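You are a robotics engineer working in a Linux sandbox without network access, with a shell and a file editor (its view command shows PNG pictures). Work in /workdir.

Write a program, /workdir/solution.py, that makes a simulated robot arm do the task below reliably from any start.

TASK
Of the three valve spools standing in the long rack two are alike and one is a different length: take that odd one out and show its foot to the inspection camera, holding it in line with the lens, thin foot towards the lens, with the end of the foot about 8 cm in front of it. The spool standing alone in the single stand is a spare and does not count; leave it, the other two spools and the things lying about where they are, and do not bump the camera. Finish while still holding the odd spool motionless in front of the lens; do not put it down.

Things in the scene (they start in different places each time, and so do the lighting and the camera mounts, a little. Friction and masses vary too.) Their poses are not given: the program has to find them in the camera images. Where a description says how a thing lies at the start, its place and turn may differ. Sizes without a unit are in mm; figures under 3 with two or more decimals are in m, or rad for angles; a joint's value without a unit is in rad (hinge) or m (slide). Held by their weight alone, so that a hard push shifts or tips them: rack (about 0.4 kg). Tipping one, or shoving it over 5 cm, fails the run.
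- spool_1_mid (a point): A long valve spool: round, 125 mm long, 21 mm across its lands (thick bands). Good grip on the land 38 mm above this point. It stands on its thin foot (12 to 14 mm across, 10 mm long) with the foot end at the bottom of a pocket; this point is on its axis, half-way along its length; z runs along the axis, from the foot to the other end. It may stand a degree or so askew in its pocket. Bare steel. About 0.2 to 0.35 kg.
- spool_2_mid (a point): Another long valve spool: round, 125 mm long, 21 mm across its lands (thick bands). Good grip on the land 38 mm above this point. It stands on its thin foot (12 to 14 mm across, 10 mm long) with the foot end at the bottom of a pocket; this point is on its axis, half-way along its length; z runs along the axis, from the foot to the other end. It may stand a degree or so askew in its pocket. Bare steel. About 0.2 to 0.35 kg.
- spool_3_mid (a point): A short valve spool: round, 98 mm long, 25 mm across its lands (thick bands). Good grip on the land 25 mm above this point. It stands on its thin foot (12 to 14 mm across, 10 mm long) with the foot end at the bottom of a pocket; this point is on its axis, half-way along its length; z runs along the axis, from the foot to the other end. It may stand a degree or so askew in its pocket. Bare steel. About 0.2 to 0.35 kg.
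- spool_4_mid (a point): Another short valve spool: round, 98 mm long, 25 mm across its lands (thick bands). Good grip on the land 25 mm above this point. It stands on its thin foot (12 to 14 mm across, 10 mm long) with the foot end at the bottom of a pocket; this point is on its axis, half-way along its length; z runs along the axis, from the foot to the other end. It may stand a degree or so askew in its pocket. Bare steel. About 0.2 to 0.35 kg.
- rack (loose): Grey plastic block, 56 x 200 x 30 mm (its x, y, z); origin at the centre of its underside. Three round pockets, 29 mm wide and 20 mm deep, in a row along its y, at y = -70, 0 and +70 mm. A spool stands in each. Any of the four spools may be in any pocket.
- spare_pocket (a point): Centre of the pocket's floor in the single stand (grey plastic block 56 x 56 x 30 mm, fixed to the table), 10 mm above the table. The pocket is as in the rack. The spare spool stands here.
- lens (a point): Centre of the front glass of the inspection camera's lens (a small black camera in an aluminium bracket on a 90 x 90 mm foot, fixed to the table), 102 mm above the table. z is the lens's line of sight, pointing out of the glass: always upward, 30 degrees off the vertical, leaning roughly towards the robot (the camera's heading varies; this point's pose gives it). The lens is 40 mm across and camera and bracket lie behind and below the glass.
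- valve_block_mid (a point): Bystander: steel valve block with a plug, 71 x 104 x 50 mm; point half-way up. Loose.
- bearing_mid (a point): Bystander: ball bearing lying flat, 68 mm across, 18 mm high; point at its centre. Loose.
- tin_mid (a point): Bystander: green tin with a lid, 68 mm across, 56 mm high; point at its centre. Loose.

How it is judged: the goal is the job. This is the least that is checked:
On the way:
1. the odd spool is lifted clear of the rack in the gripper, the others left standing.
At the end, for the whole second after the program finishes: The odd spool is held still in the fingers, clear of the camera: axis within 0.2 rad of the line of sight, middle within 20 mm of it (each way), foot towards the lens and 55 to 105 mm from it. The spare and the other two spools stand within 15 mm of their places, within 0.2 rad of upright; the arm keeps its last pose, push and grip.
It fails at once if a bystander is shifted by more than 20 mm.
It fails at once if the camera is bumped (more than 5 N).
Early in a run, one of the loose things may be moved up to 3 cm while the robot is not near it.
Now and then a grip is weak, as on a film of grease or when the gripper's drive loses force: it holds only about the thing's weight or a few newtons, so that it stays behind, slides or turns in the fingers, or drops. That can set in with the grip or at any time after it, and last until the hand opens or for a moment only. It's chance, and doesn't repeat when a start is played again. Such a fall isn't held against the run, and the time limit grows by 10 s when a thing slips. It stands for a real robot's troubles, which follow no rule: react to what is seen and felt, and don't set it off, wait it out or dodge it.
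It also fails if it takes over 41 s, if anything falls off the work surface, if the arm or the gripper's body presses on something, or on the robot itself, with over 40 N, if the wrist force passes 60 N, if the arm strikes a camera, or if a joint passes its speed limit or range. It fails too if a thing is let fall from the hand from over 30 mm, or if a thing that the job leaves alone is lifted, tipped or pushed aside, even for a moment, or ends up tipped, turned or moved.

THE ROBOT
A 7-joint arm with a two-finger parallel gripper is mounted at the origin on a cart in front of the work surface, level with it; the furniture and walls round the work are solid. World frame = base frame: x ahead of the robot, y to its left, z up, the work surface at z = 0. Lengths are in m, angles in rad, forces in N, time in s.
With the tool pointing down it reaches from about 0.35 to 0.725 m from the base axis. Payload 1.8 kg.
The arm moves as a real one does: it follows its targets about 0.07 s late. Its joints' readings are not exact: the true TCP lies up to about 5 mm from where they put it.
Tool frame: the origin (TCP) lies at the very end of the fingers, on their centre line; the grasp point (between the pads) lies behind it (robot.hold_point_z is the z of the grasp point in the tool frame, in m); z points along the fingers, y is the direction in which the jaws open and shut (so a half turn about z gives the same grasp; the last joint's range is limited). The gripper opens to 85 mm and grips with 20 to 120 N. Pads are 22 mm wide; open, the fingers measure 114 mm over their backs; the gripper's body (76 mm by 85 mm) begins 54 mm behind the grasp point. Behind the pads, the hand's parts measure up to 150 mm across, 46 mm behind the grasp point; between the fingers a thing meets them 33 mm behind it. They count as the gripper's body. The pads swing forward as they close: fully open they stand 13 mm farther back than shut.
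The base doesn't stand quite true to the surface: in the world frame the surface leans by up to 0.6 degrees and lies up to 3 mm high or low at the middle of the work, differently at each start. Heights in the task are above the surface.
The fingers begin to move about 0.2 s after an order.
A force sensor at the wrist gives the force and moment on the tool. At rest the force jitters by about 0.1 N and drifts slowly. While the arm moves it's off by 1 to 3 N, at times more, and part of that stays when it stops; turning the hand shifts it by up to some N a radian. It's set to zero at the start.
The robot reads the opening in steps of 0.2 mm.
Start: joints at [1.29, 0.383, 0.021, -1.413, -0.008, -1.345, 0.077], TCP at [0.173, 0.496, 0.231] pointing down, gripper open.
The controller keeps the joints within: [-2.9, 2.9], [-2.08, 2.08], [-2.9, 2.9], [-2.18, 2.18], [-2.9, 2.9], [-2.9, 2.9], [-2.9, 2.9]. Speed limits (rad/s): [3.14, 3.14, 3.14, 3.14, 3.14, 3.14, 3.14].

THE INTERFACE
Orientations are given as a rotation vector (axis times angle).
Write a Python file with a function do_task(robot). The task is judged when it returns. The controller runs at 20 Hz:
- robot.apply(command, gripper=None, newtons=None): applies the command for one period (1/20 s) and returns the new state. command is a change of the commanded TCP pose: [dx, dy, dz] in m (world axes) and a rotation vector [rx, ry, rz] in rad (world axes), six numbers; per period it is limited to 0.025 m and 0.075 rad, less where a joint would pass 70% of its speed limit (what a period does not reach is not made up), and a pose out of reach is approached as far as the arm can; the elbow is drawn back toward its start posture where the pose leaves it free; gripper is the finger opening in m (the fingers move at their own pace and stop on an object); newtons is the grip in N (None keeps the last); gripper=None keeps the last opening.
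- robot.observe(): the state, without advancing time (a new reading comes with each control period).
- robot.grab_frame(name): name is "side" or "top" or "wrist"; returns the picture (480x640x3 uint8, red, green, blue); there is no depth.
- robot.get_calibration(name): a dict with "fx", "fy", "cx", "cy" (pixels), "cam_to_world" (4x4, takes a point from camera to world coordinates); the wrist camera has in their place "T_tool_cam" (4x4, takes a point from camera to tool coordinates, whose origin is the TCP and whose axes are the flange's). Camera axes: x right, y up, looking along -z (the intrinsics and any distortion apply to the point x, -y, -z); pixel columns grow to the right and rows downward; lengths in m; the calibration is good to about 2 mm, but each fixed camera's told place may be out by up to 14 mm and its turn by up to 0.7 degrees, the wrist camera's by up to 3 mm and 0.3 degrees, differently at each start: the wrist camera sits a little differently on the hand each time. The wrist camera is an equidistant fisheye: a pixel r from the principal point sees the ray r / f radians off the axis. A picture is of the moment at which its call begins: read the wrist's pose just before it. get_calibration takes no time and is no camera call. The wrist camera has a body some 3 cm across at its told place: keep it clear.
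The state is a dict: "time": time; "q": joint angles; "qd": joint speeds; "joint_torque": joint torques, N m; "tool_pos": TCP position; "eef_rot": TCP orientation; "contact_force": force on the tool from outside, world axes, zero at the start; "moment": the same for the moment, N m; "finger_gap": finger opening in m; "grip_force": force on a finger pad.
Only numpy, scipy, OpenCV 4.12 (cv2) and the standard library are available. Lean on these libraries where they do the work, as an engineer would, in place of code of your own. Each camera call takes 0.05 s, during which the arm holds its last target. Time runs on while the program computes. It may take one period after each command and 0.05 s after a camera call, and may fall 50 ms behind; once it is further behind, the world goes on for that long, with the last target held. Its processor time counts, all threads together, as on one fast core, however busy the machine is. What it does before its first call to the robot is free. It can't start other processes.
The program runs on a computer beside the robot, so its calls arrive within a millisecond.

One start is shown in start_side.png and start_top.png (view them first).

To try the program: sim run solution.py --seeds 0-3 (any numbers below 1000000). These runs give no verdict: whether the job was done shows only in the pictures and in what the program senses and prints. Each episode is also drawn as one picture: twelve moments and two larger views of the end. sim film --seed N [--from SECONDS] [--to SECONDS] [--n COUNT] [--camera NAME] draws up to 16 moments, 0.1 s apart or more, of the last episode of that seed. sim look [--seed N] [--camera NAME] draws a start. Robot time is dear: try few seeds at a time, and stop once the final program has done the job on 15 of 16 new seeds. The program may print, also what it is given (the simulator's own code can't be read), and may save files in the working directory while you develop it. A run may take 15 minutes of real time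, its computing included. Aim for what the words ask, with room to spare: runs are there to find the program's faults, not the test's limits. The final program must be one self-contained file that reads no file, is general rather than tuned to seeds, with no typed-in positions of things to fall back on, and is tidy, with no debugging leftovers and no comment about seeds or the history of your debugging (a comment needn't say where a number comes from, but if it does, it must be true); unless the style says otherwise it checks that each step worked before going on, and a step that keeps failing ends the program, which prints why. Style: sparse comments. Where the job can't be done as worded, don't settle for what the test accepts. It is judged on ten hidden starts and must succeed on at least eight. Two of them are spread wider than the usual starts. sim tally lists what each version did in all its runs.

View /workdir/start_side.png

View /workdir/start_top.png

```bash
cd /workdir; ls -la; sim --help; sim run --help; sim look --help; sim film --help; nproc; python3 -c "import scipy,cv2;print(scipy.__version__,cv2.__version__)"
```

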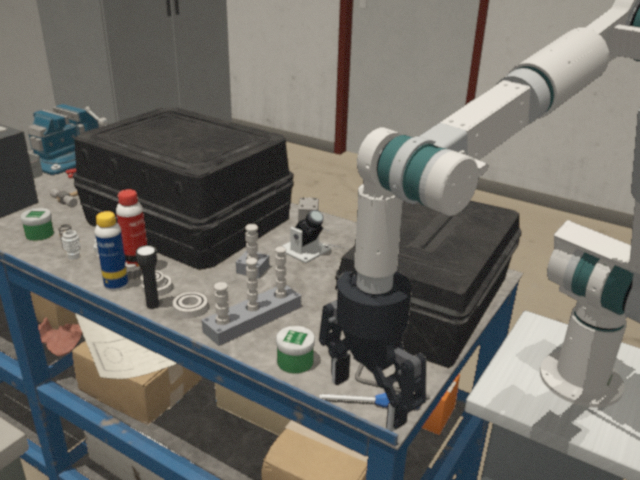

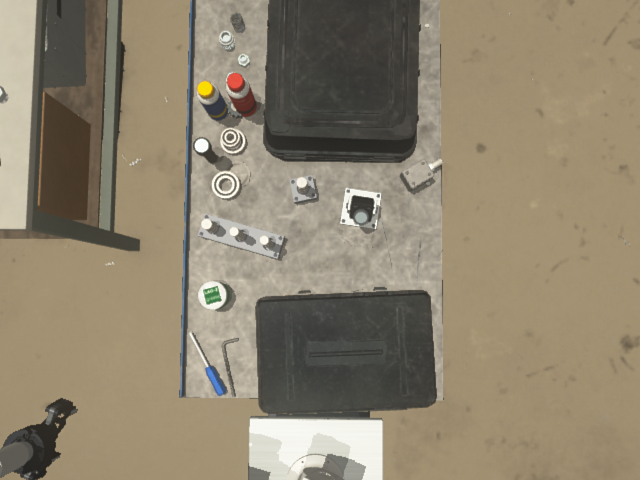

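```text
total 812
drwxr-xr-x  3 agent agent   4096 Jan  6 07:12 .
drwxr-xr-x 23 root  root    4096 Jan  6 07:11 ..
drwxr-xr-x  2 agent agent   4096 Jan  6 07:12 pics
-rw-r--r--  1 agent agent 480309 Jan  1  1970 start_side.png
-rw-r--r--  1 agent agent 333087 Jan  1  1970 start_top.png
usage: sim [-h] {run,look,film,tally} ...

positional arguments:
  {run,look,film,tally}

options:
  -h, --help            show this help message and exit
usage: sim run [-h] [--seeds SEEDS] [--film] program

positional arguments:
  program

options:
  -h, --help     show this help message and exit
  --seeds SEEDS
  --film
usage: sim look [-h] [--seed SEED] [--camera CAMERA]

options:
  -h, --help       show this help message and exit
  --seed SEED
  --camera CAMERA
usage: sim film [-h] [--seed SEED] [--from START] [--to STOP] [--n N]
                [--camera CAMERA]

options:
  -h, --help       show this help message and exit
  --seed SEED
  --from START
  --to STOP
  --n N
  --camera CAMERA
4
1.16.1 4.12.0
```

```bash
cd /workdir; for s in 1 2 3 4 5 6 7 8; do sim look --seed $s --camera top; done; sim look --seed 1 --camera wrist; sim look --seed 1; ls pics
cat > probe.py <<'E'
import numpy as np, cv2
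def do_task(robot):
    np.set_printoptions(precision=4,suppress=True)
    print(robot.observe(), robot.hold_point_z, [a for a in dir(robot) if a[0]!='_'])
    for n in ("top","side","wrist"):
        print(n, robot.get_calibration(n))
E
sim run probe.py --seeds 1
```

```text
picture: /workdir/pics/look_1.png
picture: /workdir/pics/look_2.png
picture: /workdir/pics/look_3.png
picture: /workdir/pics/look_4.png
picture: /workdir/pics/look_5.png
picture: /workdir/pics/look_6.png
picture: /workdir/pics/look_7.png
picture: /workdir/pics/look_8.png
picture: /workdir/pics/look_9.png
picture: /workdir/pics/look_10.png
look_1.png
look_10.png
look_2.png
look_3.png
look_4.png
look_5.png
look_6.png
look_7.png
look_8.png
look_9.png
seed 1: ran (1.3 s)
  peaks (forces smoothed over 0.04 s; joint_speed as a share of its limit): {'wrist_N': 0.25, 'joint_speed': 0.01}
  printed:
    {'time': 0.0, 'q': array([ 1.2929,  0.3834,  0.0257, -1.4135,  0.0039, -1.3448,  0.0772]), 'qd': array([-0.004 ,  0.0016,  0.0045,  0.0045,  0.0154,  0.004 ,  0.0015]), 'joint_torque': array([ -0.5375, -22.6861,  -0.9562,  10.6464,  -0.39  ,  -0.1013,
             0.0088]), 'tool_pos': array([0.1661, 0.498 , 0.2306]), 'eef_rot': array([-2.5493, -1.8182,  0.0136]), 'contact_force': array([0., 0., 0.]), 'moment': array([ 0.0061, -0.014 ,  0.0041]), 'grip_force': 0.0, 'finger_gap': 0.085383} -0.0187 ['PlanningError', 'apply', 'get_calibration', 'grab_frame', 'hold_point_z', 'observe']
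    top {'fx': 586.5615301646015, 'fy': 586.5615301646015, 'cx': 315.5647051734793, 'cy': 245.35209275894883, 'cam_to_world': array([[-0.019 ,  0.9994, -0.0294,  0.4768],
           [-0.9998, -0.019 ,  0.0018,  0.0089],
           [ 0.0013,  0.0294,  0.9996,  1.3924],
           [ 0.    ,  0.    ,  0.    ,  1.    ]])}
    side {'fx': 643.6900847491946, 'fy': 643.6900847491946, 'cx': 316.26175512686046, 'cy': 252.21156619157722, 'cam_to_world': array([[-0.8713,  0.2502, -0.4222, -0.041 ],
           [-0.4908, -0.4371,  0.7537,  0.99  ],
           [ 0.0041,  0.8639,  0.5036,  0.7523],
           [ 0.    ,  0.    ,  0.    ,  1.    ]])}
    wrist {'fx': 371.64829954431775, 'fy': 371.64829954431775, 'cx': 319.16990870522426, 'cy': 234.23060365406496, 'T_tool_cam': array([[ 0.0008,  0.9648,  0.2629,  0.0656],
           [ 1.    , -0.0005, -0.0011, -0.0146],
           [-0.001 ,  0.2629, -0.9648, -0.1418],
           [ 0.    ,  0.    ,  0.    ,  1.    ]])}
1 run
```

```bash
cd /workdir; python3 -c "
import cv2,numpy as np
ims=[cv2.imread(f'pics/look_{i}.png') for i in range(1,11)]
print([i.shape for i in ims])
c=[cv2.resize(i[40:440,140:500],None,fx=1.4,fy=1.4,interpolation=cv2.INTER_CUBIC) for i in ims[:8]]
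cv2.imwrite('m.png',np.vstack([np.hstack(c[:4]),np.hstack(c[4:])]))
cv2.imwrite('m2.png',np.hstack(ims[8:]))"
```

View /workdir/m.png

View /workdir/m2.png

```text
[(480, 640, 3), (480, 640, 3), (480, 640, 3), (480, 640, 3), (480, 640, 3), (480, 640, 3), (480, 640, 3), (480, 640, 3), (480, 640, 3), (480, 640, 3)]
```

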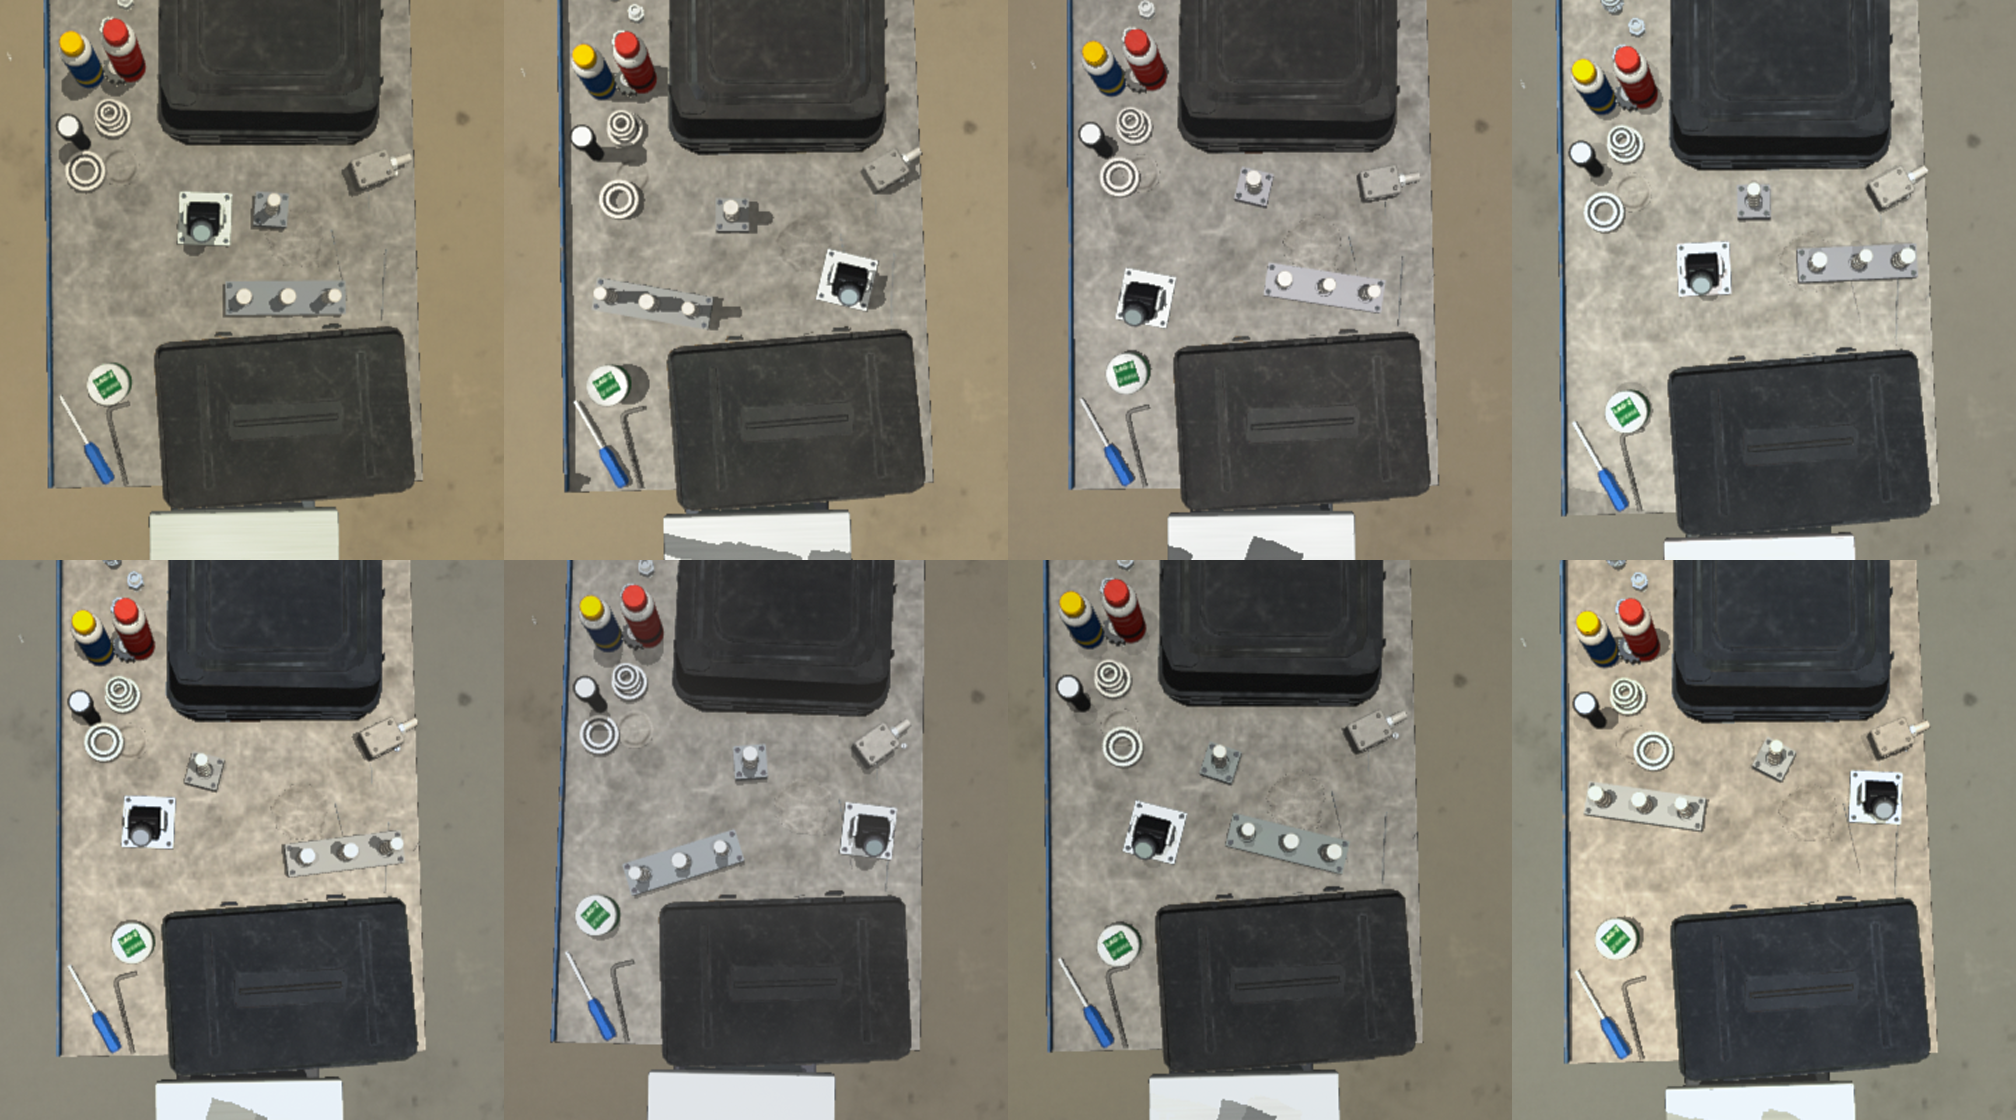

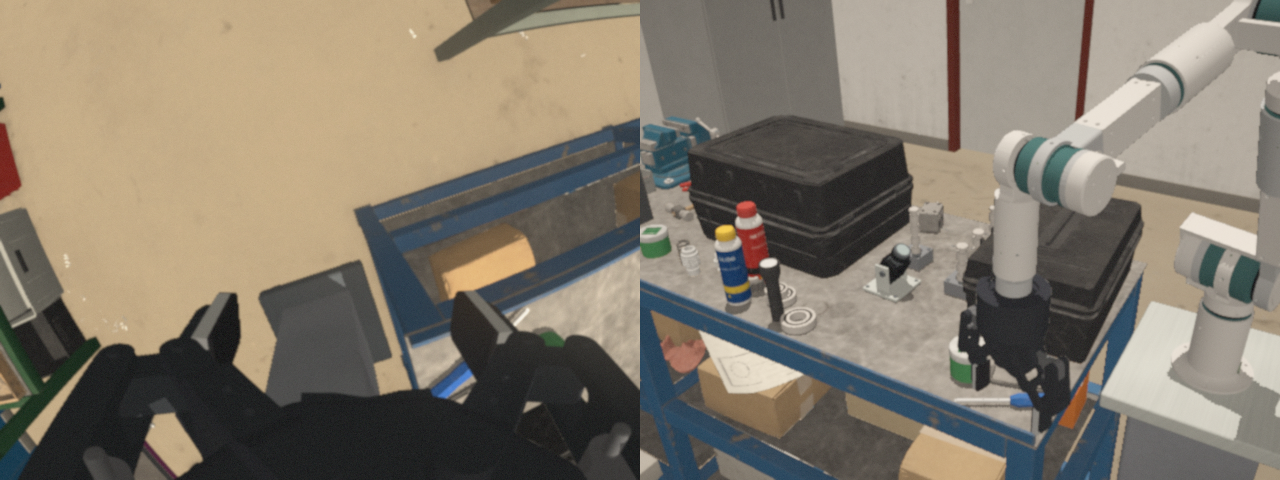

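```bash
cd /workdir; mkdir -p d; cat > probe.py <<'E'
import numpy as np, cv2, pickle, os
from scipy.spatial.transform import Rotation as Ro
def down(yaw,tilt=0): return Ro.from_euler('z',yaw)*Ro.from_euler('y',tilt)*Ro.from_euler('x',np.pi)
def do_task(robot):
    np.set_printoptions(precision=4,suppress=True)
    s=robot.observe(); cur=[s['tool_pos'].copy(),Ro.from_rotvec(s['eef_rot'])]
    rec=[]
    def snap(n):
        s=robot.observe(); rec.append((n,s,robot.get_calibration(n),robot.grab_frame(n)))
    def go(p,R):
        p=np.array(p); dp=p-cur[0]; dr=(R*cur[1].inv()).as_rotvec()
        n=int(max(np.linalg.norm(dp)/0.012,np.linalg.norm(dr)/0.04,8))
        u=np.linspace(0,1,n+1); u=u*u*(3-2*u)
        for d in np.diff(u): robot.apply(np.r_[dp*d,dr*d])
        cur[:]=[p,R]
        for i in range(6): s=robot.apply(np.zeros(6))
        print(round(s['time'],2),s['tool_pos']-p,(Ro.from_rotvec(s['eef_rot'])*R.inv()).as_rotvec(),s['q'],s['contact_force'])
    snap('top'); snap('side')
    go([0.25,0.42,0.32],down(1.0))
    for p,y in [([0.46,0.14,0.30],0),([0.46,0,0.30],0),([0.46,-0.14,0.30],0),([0.42,-0.14,0.22],0),([0.42,0.14,0.22],0),([0.52,0.08,0.24],-1.57),([0.52,-0.08,0.24],1.57)]:
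        go(p,down(y)); snap('wrist')
    snap('side')
    pickle.dump(rec,open(f'd/r{len(os.listdir("d"))}.pk','wb'))
E
sim run probe.py --seeds 1-2; ls d
python3 -c "
import pickle,cv2,numpy as np
r=pickle.load(open('d/r0.pk','rb'))
im=[x[3][...,::-1] for x in r[1:]]
cv2.imwrite('m.png',np.vstack([np.hstack(im[i:i+3]) for i in (0,3,6)]))"
```

View /workdir/m.png

```text
seed 1: ran (14.75 s)
  peaks (forces smoothed over 0.04 s; joint_speed as a share of its limit): {'wrist_N': 3.95, 'joint_speed': 0.41}
  printed:
    1.0 [0.003  0.0004 0.0015] [-0.0038 -0.0094  0.0051] [ 1.1458  0.2888 -0.0496 -1.3024  0.004  -1.5498  0.0933] [-0.4298 -0.0329  1.7648]
    2.75 [ 0.006   0.0014 -0.0004] [-0.0088  0.0017 -0.0004] [ 0.567   0.3306 -0.2728 -1.3275  0.0799 -1.4994  0.303 ] [-1.7909  0.9264 -0.3071]
    3.65 [0.0076 0.0037 0.0002] [-0.0089 -0.0004  0.0093] [ 0.2889  0.2791 -0.2625 -1.3913  0.0629 -1.4804  0.0215] [-1.6054  0.7482 -1.0462]
    4.55 [ 0.0085  0.0055 -0.0008] [-0.0044  0.0007  0.0087] [-0.03    0.3213 -0.2413 -1.3365  0.0713 -1.4922 -0.2733] [-0.5155  1.143  -0.7142]
    5.3 [ 0.0074 -0.0032  0.0011] [-0.0137 -0.0017 -0.0055] [-0.0522  0.2671 -0.2272 -1.6244  0.0492 -1.2518 -0.2809] [-1.6136 -0.009   0.0486]
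    6.8 [ 0.0068 -0.002   0.0007] [-0.0137 -0.0025 -0.0056] [ 0.4017  0.2261  0.0027 -1.6622 -0.0149 -1.2565  0.4149] [-1.6967  0.3162 -0.4202]
    9.1 [ 0.0082 -0.0037 -0.0004] [-0.0021  0.0145 -0.0073] [ 0.3172  0.4434 -0.1634 -1.3186  0.0713 -1.3999  1.7339] [-1.8587  1.8172 -0.2353]
    13.35 [ 0.0065 -0.0015  0.0007] [ 0.0021 -0.0123 -0.001 ] [-0.2323  0.3627  0.2083 -1.4141 -0.0724 -1.3603 -1.5916] [ 0.5137  0.7297 -0.041 ]
seed 2: ran (14.75 s)
  peaks (forces smoothed over 0.04 s; joint_speed as a share of its limit): {'wrist_N': 3.8, 'joint_speed': 0.41}
  printed:
    1.0 [0.0031 0.0012 0.0035] [-0.0004 -0.0122  0.004 ] [ 1.1468  0.2873 -0.0494 -1.2989  0.003  -1.5504  0.0958] [0.0455 0.0384 0.6431]
    2.75 [0.0059 0.0021 0.0041] [-0.008  -0.0051 -0.0021] [ 0.5703  0.3253 -0.2733 -1.3227  0.0773 -1.5028  0.308 ] [-0.7828  0.6554 -0.6484]
    3.65 [0.0077 0.0039 0.0045] [-0.0094 -0.0074  0.0067] [ 0.2918  0.2735 -0.2641 -1.3868  0.0612 -1.4833  0.0258] [-0.6402 -0.6662 -0.3279]
    4.55 [0.0086 0.0052 0.0036] [-0.0056 -0.0071  0.0062] [-0.0284  0.3158 -0.2438 -1.332   0.0716 -1.4945 -0.2713] [-0.4315  0.4797 -1.2174]
    5.3 [ 0.0077 -0.0014  0.0054] [-0.0128 -0.0081 -0.0045] [-0.0475  0.2596 -0.2287 -1.6216  0.0505 -1.2561 -0.279 ] [-0.6859 -0.305  -0.1196]
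    6.8 [ 0.0068 -0.0017  0.005 ] [-0.0134 -0.0095 -0.0075] [ 0.4023  0.2188  0.0048 -1.6595 -0.018  -1.26    0.4203] [-0.2986 -0.3853 -0.2498]
    9.1 [ 0.0079 -0.0016  0.0038] [-0.0083  0.0141 -0.0068] [ 0.3229  0.4414 -0.1609 -1.3103  0.0637 -1.4106  1.7431] [-0.9711  0.1122 -0.2528]
    13.35 [ 0.0062 -0.002   0.005 ] [ 0.0074 -0.0114 -0.0042] [-0.2349  0.3618  0.207  -1.4028 -0.0662 -1.3734 -1.5942] [-0.1453 -0.1643 -0.3488]
seed 1 drawn, picture: /workdir/pics/film_3_1.png
seed 2 drawn, picture: /workdir/pics/film_3_2.png
2 run
r0.pk
r1.pk
```

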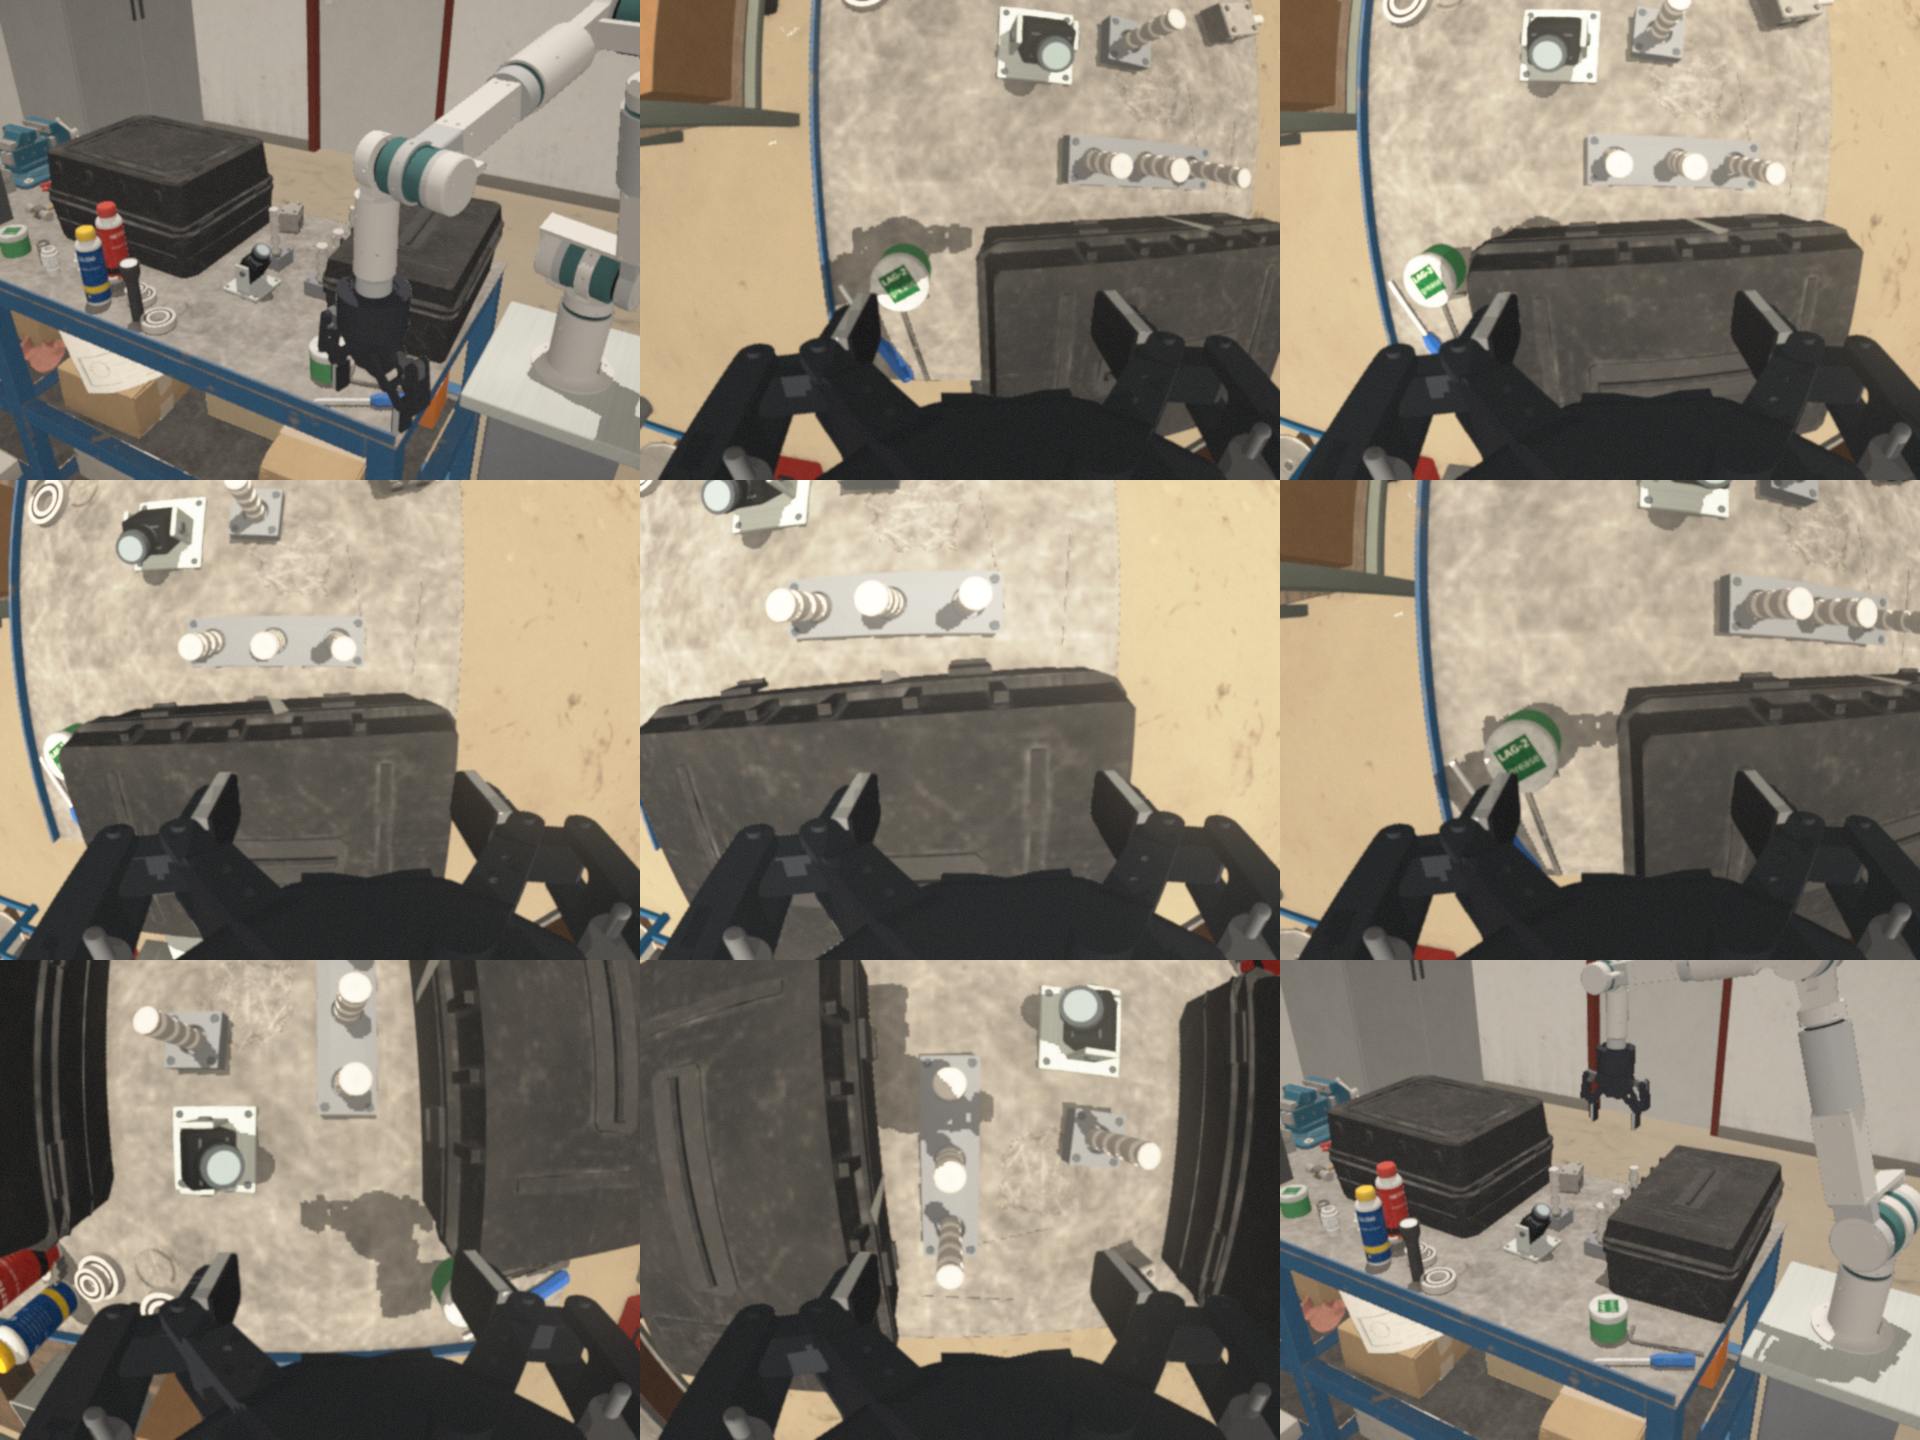

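```bash
cd /workdir; cat > tl.py <<'E'
import pickle,cv2,numpy as np
from scipy.spatial.transform import Rotation as Ro
np.set_printoptions(precision=4,suppress=True,linewidth=150)
class V:
    def __init__(s,r):
        s.n,st,s.c,s.im=r; s.st=st
        if s.n=='wrist':
            T=np.eye(4);T[:3,:3]=Ro.from_rotvec(st['eef_rot']).as_matrix();T[:3,3]=st['tool_pos'];s.T=T@s.c['T_tool_cam']
        else: s.T=np.array(s.c['cam_to_world'])
    def proj(s,P):
        p=(P-s.T[:3,3])@s.T[:3,:3]*[1,-1,-1]
        if s.n=='wrist':
            r=np.hypot(p[...,0],p[...,1]); k=np.arctan2(r,p[...,2])/np.maximum(r,1e-9)
        else: k=1/p[...,2]
        return np.stack([s.c['cx']+s.c['fx']*k*p[...,0],s.c['cy']+s.c['fy']*k*p[...,1]],-1)
    def ray(s,u):
        a=(np.array(u,float)-[s.c['cx'],s.c['cy']])/s.c['fx']; r=np.linalg.norm(a)
        d=np.r_[a/r*np.sin(r),np.cos(r)] if s.n=='wrist' else np.r_[a,1]/np.hypot(r,1)
        return s.T[:3,:3]@(d*[1,-1,-1])
    def ortho(s,z,x=(0.8,0.3),y=(0.35,-0.35),res=0.001):
        X,Y=np.meshgrid(np.arange(x[0],x[1],-res),np.arange(y[0],y[1],-res),indexing='ij')
        u=s.proj(np.stack([X,Y,X*0+z],-1)).astype('f4')
        return cv2.remap(s.im,u[...,0],u[...,1],cv2.INTER_LINEAR)
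def tri(vs,us):
    A=0;b=0
    for v,u in zip(vs,us):
        d=v.ray(u);M=np.eye(3)-np.outer(d,d);A=A+M;b=b+M@v.T[:3,3]
    P=np.linalg.solve(A,b); return P,[np.round(v.proj(P)-u,1) for v,u in zip(vs,us)]
def load(i): return [V(r) for r in pickle.load(open(f'd/r{i}.pk','rb'))]
E
python3 -c "
from tl import *
v=load(0)
print('long',tri([v[2],v[3],v[4],v[5]],[(604,178),(495,173),(343,168),(334,113)]))
print('short',tri([v[2],v[3],v[4],v[5]],[(481,165),(338,163),(191,166),(140,125)]))
print('lens',tri([v[2],v[3],v[4],v[7]],[(415,54),(267,53),(131,68),(222,206)]))
print('case corner',tri([v[2],v[6],v[3]],[(357,255),(372,245),(190,270)]))
print('case corner r',tri([v[3],v[4],v[5]],[(581,250),(457,245),(494,240)]))
print('case rib',tri([v[4],v[5],v[3]],[(385,283),(398,268),(532,278)]))
w=load(1)
im=[x.im[...,::-1] for x in w[2:8]]
cv2.imwrite('m.png',np.vstack([np.hstack(im[i:i+3]) for i in (0,3)]))
cv2.imwrite('m2.png',np.vstack([np.hstack([cv2.resize(v[6].im[70:200,420:640,::-1],None,fx=4,fy=4,interpolation=cv2.INTER_CUBIC),cv2.resize(v[7].im[20:150,90:310,::-1],None,fx=4,fy=4,interpolation=cv2.INTER_CUBIC)]),np.hstack([cv2.resize(v[7].im[130:260,110:330,::-1],None,fx=4,fy=4,interpolation=cv2.INTER_CUBIC),cv2.resize(v[4].im[0:130,50:270,::-1],None,fx=4,fy=4,interpolation=cv2.INTER_CUBIC)])]))
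"
```

View /workdir/m.png

View /workdir/m2.png

```text
long (array([ 0.5075, -0.1397,  0.1371]), [array([-0.2,  0.5]), array([0.1, 0.3]), array([-0.5, -0.2]), array([ 0.7, -1. ])])
short (array([ 0.5081, -0.0009,  0.1074]), [array([-0.4,  0.8]), array([0.7, 0.5]), array([-0.7, -0.3]), array([ 0.5, -1.2])])
lens (array([0.6117, 0.0646, 0.1004]), [array([ 0.7, -0.6]), array([ 0.6, -1.1]), array([ 0.3, -3. ]), array([6. , 1.6])])
case corner (array([0.4327, 0.123 , 0.1655]), [array([2. , 7.8]), array([-1.7, -0.5]), array([-0.7, -7.2])])
case corner r (array([ 0.4423, -0.2355,  0.1624]), [array([-0.2,  0.8]), array([0.1, 8.6]), array([ -0. , -13.1])])
case rib (array([ 0.4207, -0.1736,  0.1713]), [array([ 0., -0.]), array([-0.1,  0.6]), array([ 0. , -0.4])])
```

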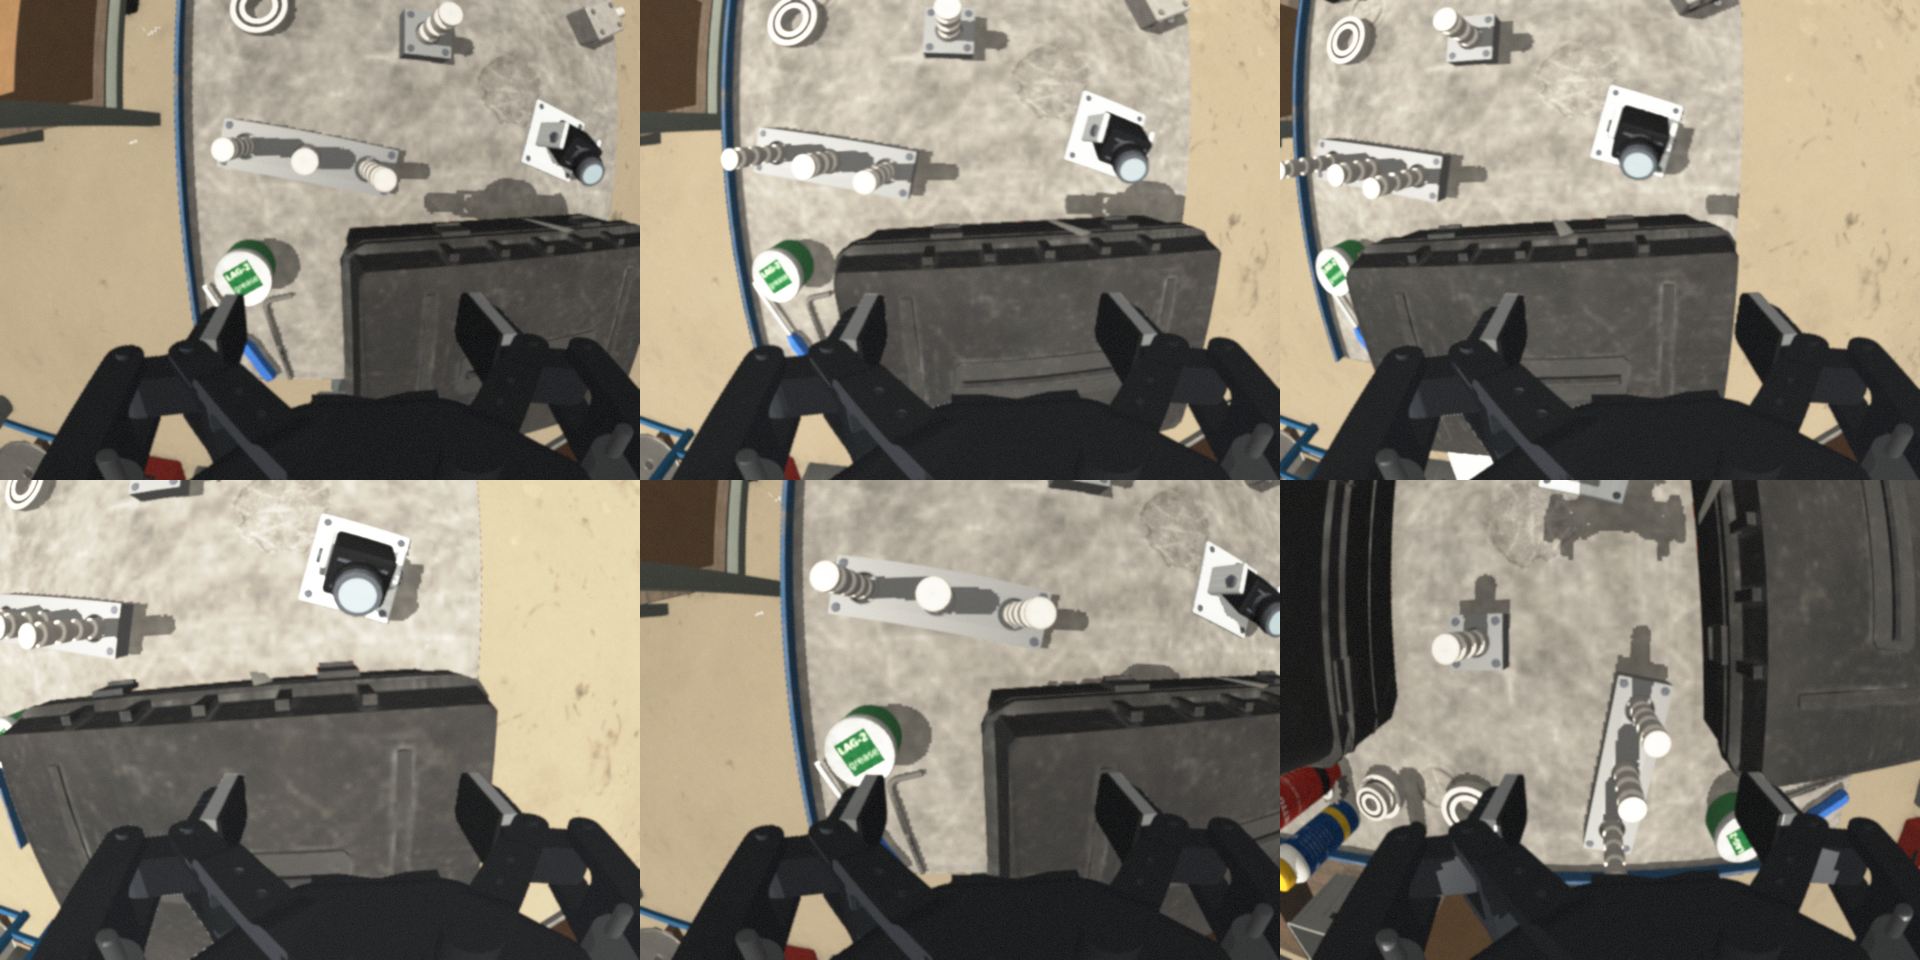

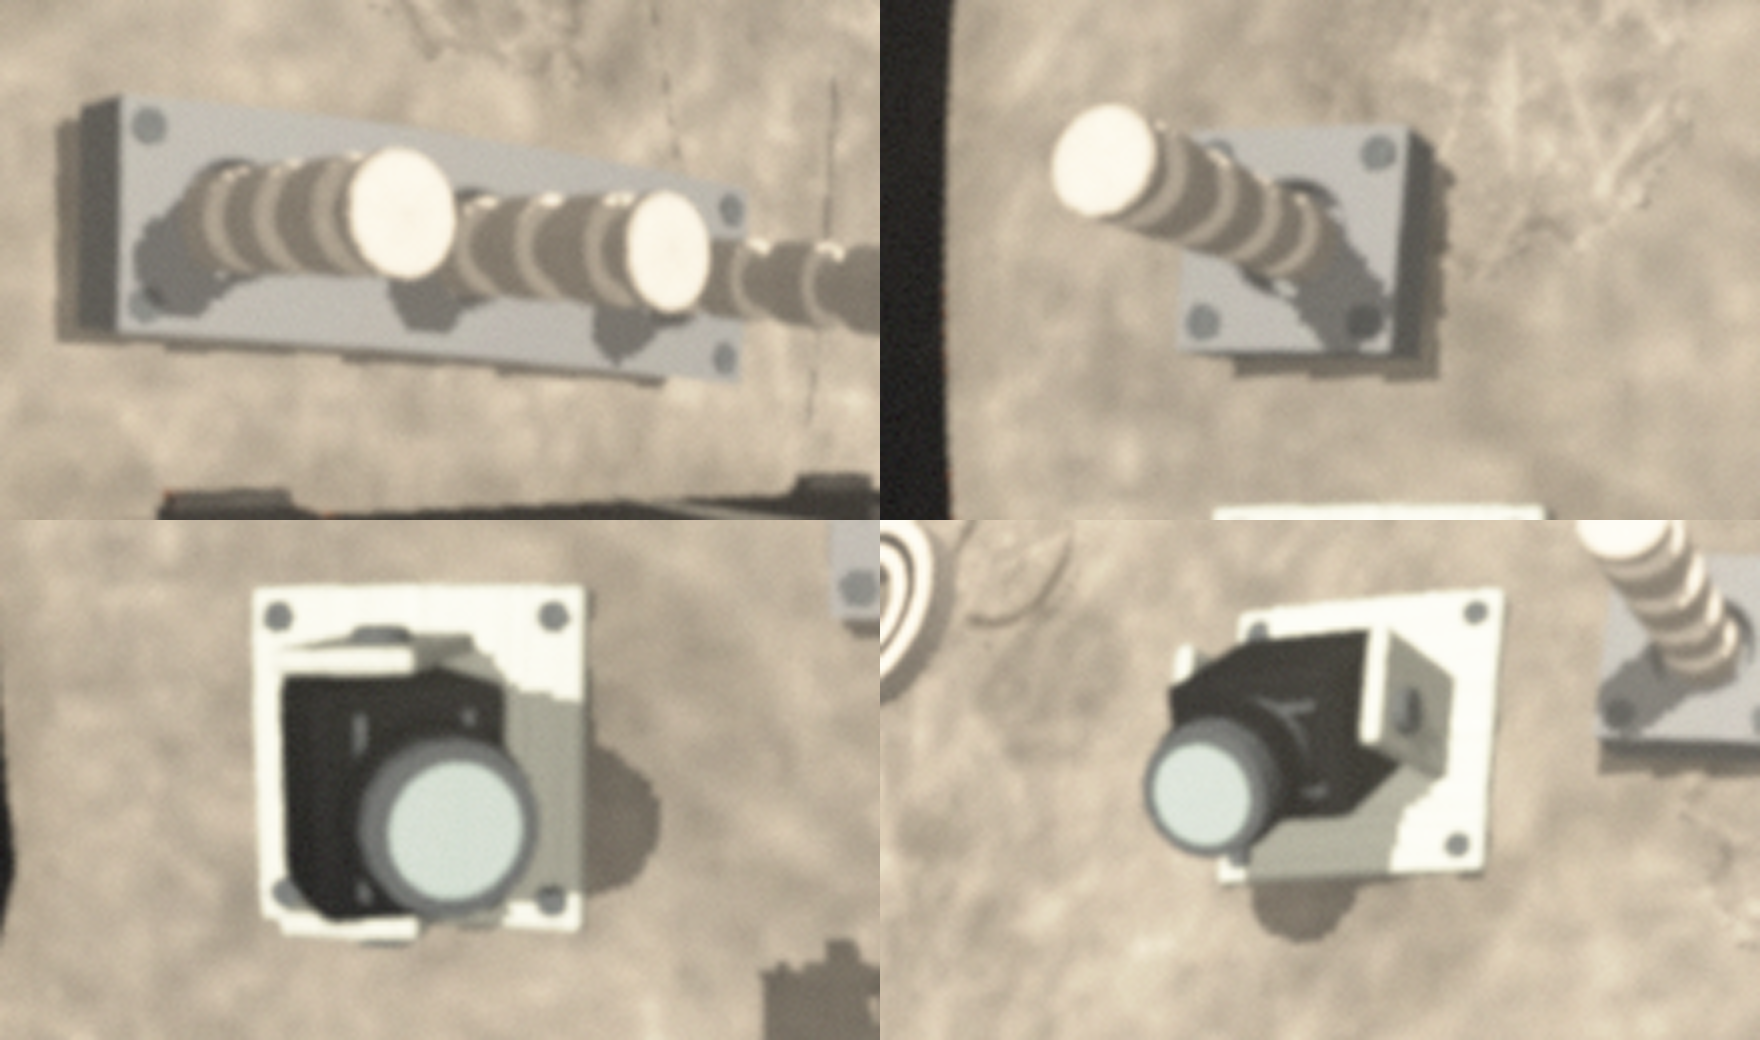

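```bash
cd /workdir; python3 -c "
from tl import *
v=load(0); w=load(1)
for vs,us in [([v[7],v[4],v[8]],[(90+ (278/4)+20,130+(617-520)/4),(0,0),(0,0)])]: pass
out=[]
for vv,c in ((v,(0.63,0.065)),(w,(0.54,-0.175))):
  row=[]
  for k in (3,4,5 if vv is w else 7):
    for z in (0.008,):
      o=vv[k].ortho(z,(c[0]+.08,c[0]-.08),(c[1]+.08,c[1]-.08),0.00025)[:640,:640,::-1]; row.append(o)
  out.append(np.hstack(row))
cv2.imwrite('m.png',np.vstack(out))
print(tri([w[2],w[3],w[4],w[5]],[(591,172),(492,168),(357,163),(357,114)]))
print(tri([w[2],w[3],w[4],w[5]],[(541,106),(446,98),(334,93),(328,42)]))
print(tri([w[2],w[3],w[4],w[5]],[(529,145),(432,155),(318,155),(307,115)]))
"
```

View /workdir/m.png

```text
(array([ 0.5104, -0.1565,  0.1005]), [array([0.3, 0.6]), array([-0.8, -0.2]), array([-0.2, -0.1]), array([ 0.8, -0.6])])
(array([ 0.5874, -0.1386,  0.0084]), [array([-0.5,  0.5]), array([0.9, 0.1]), array([-0.1, -0.7]), array([-0.4,  0.1])])
(array([ 0.5196, -0.1196,  0.0121]), [array([-0.2, 11. ]), array([-0.2, -2.7]), array([-0.9, -5.4]), array([ 0.9, -5.1])])
```

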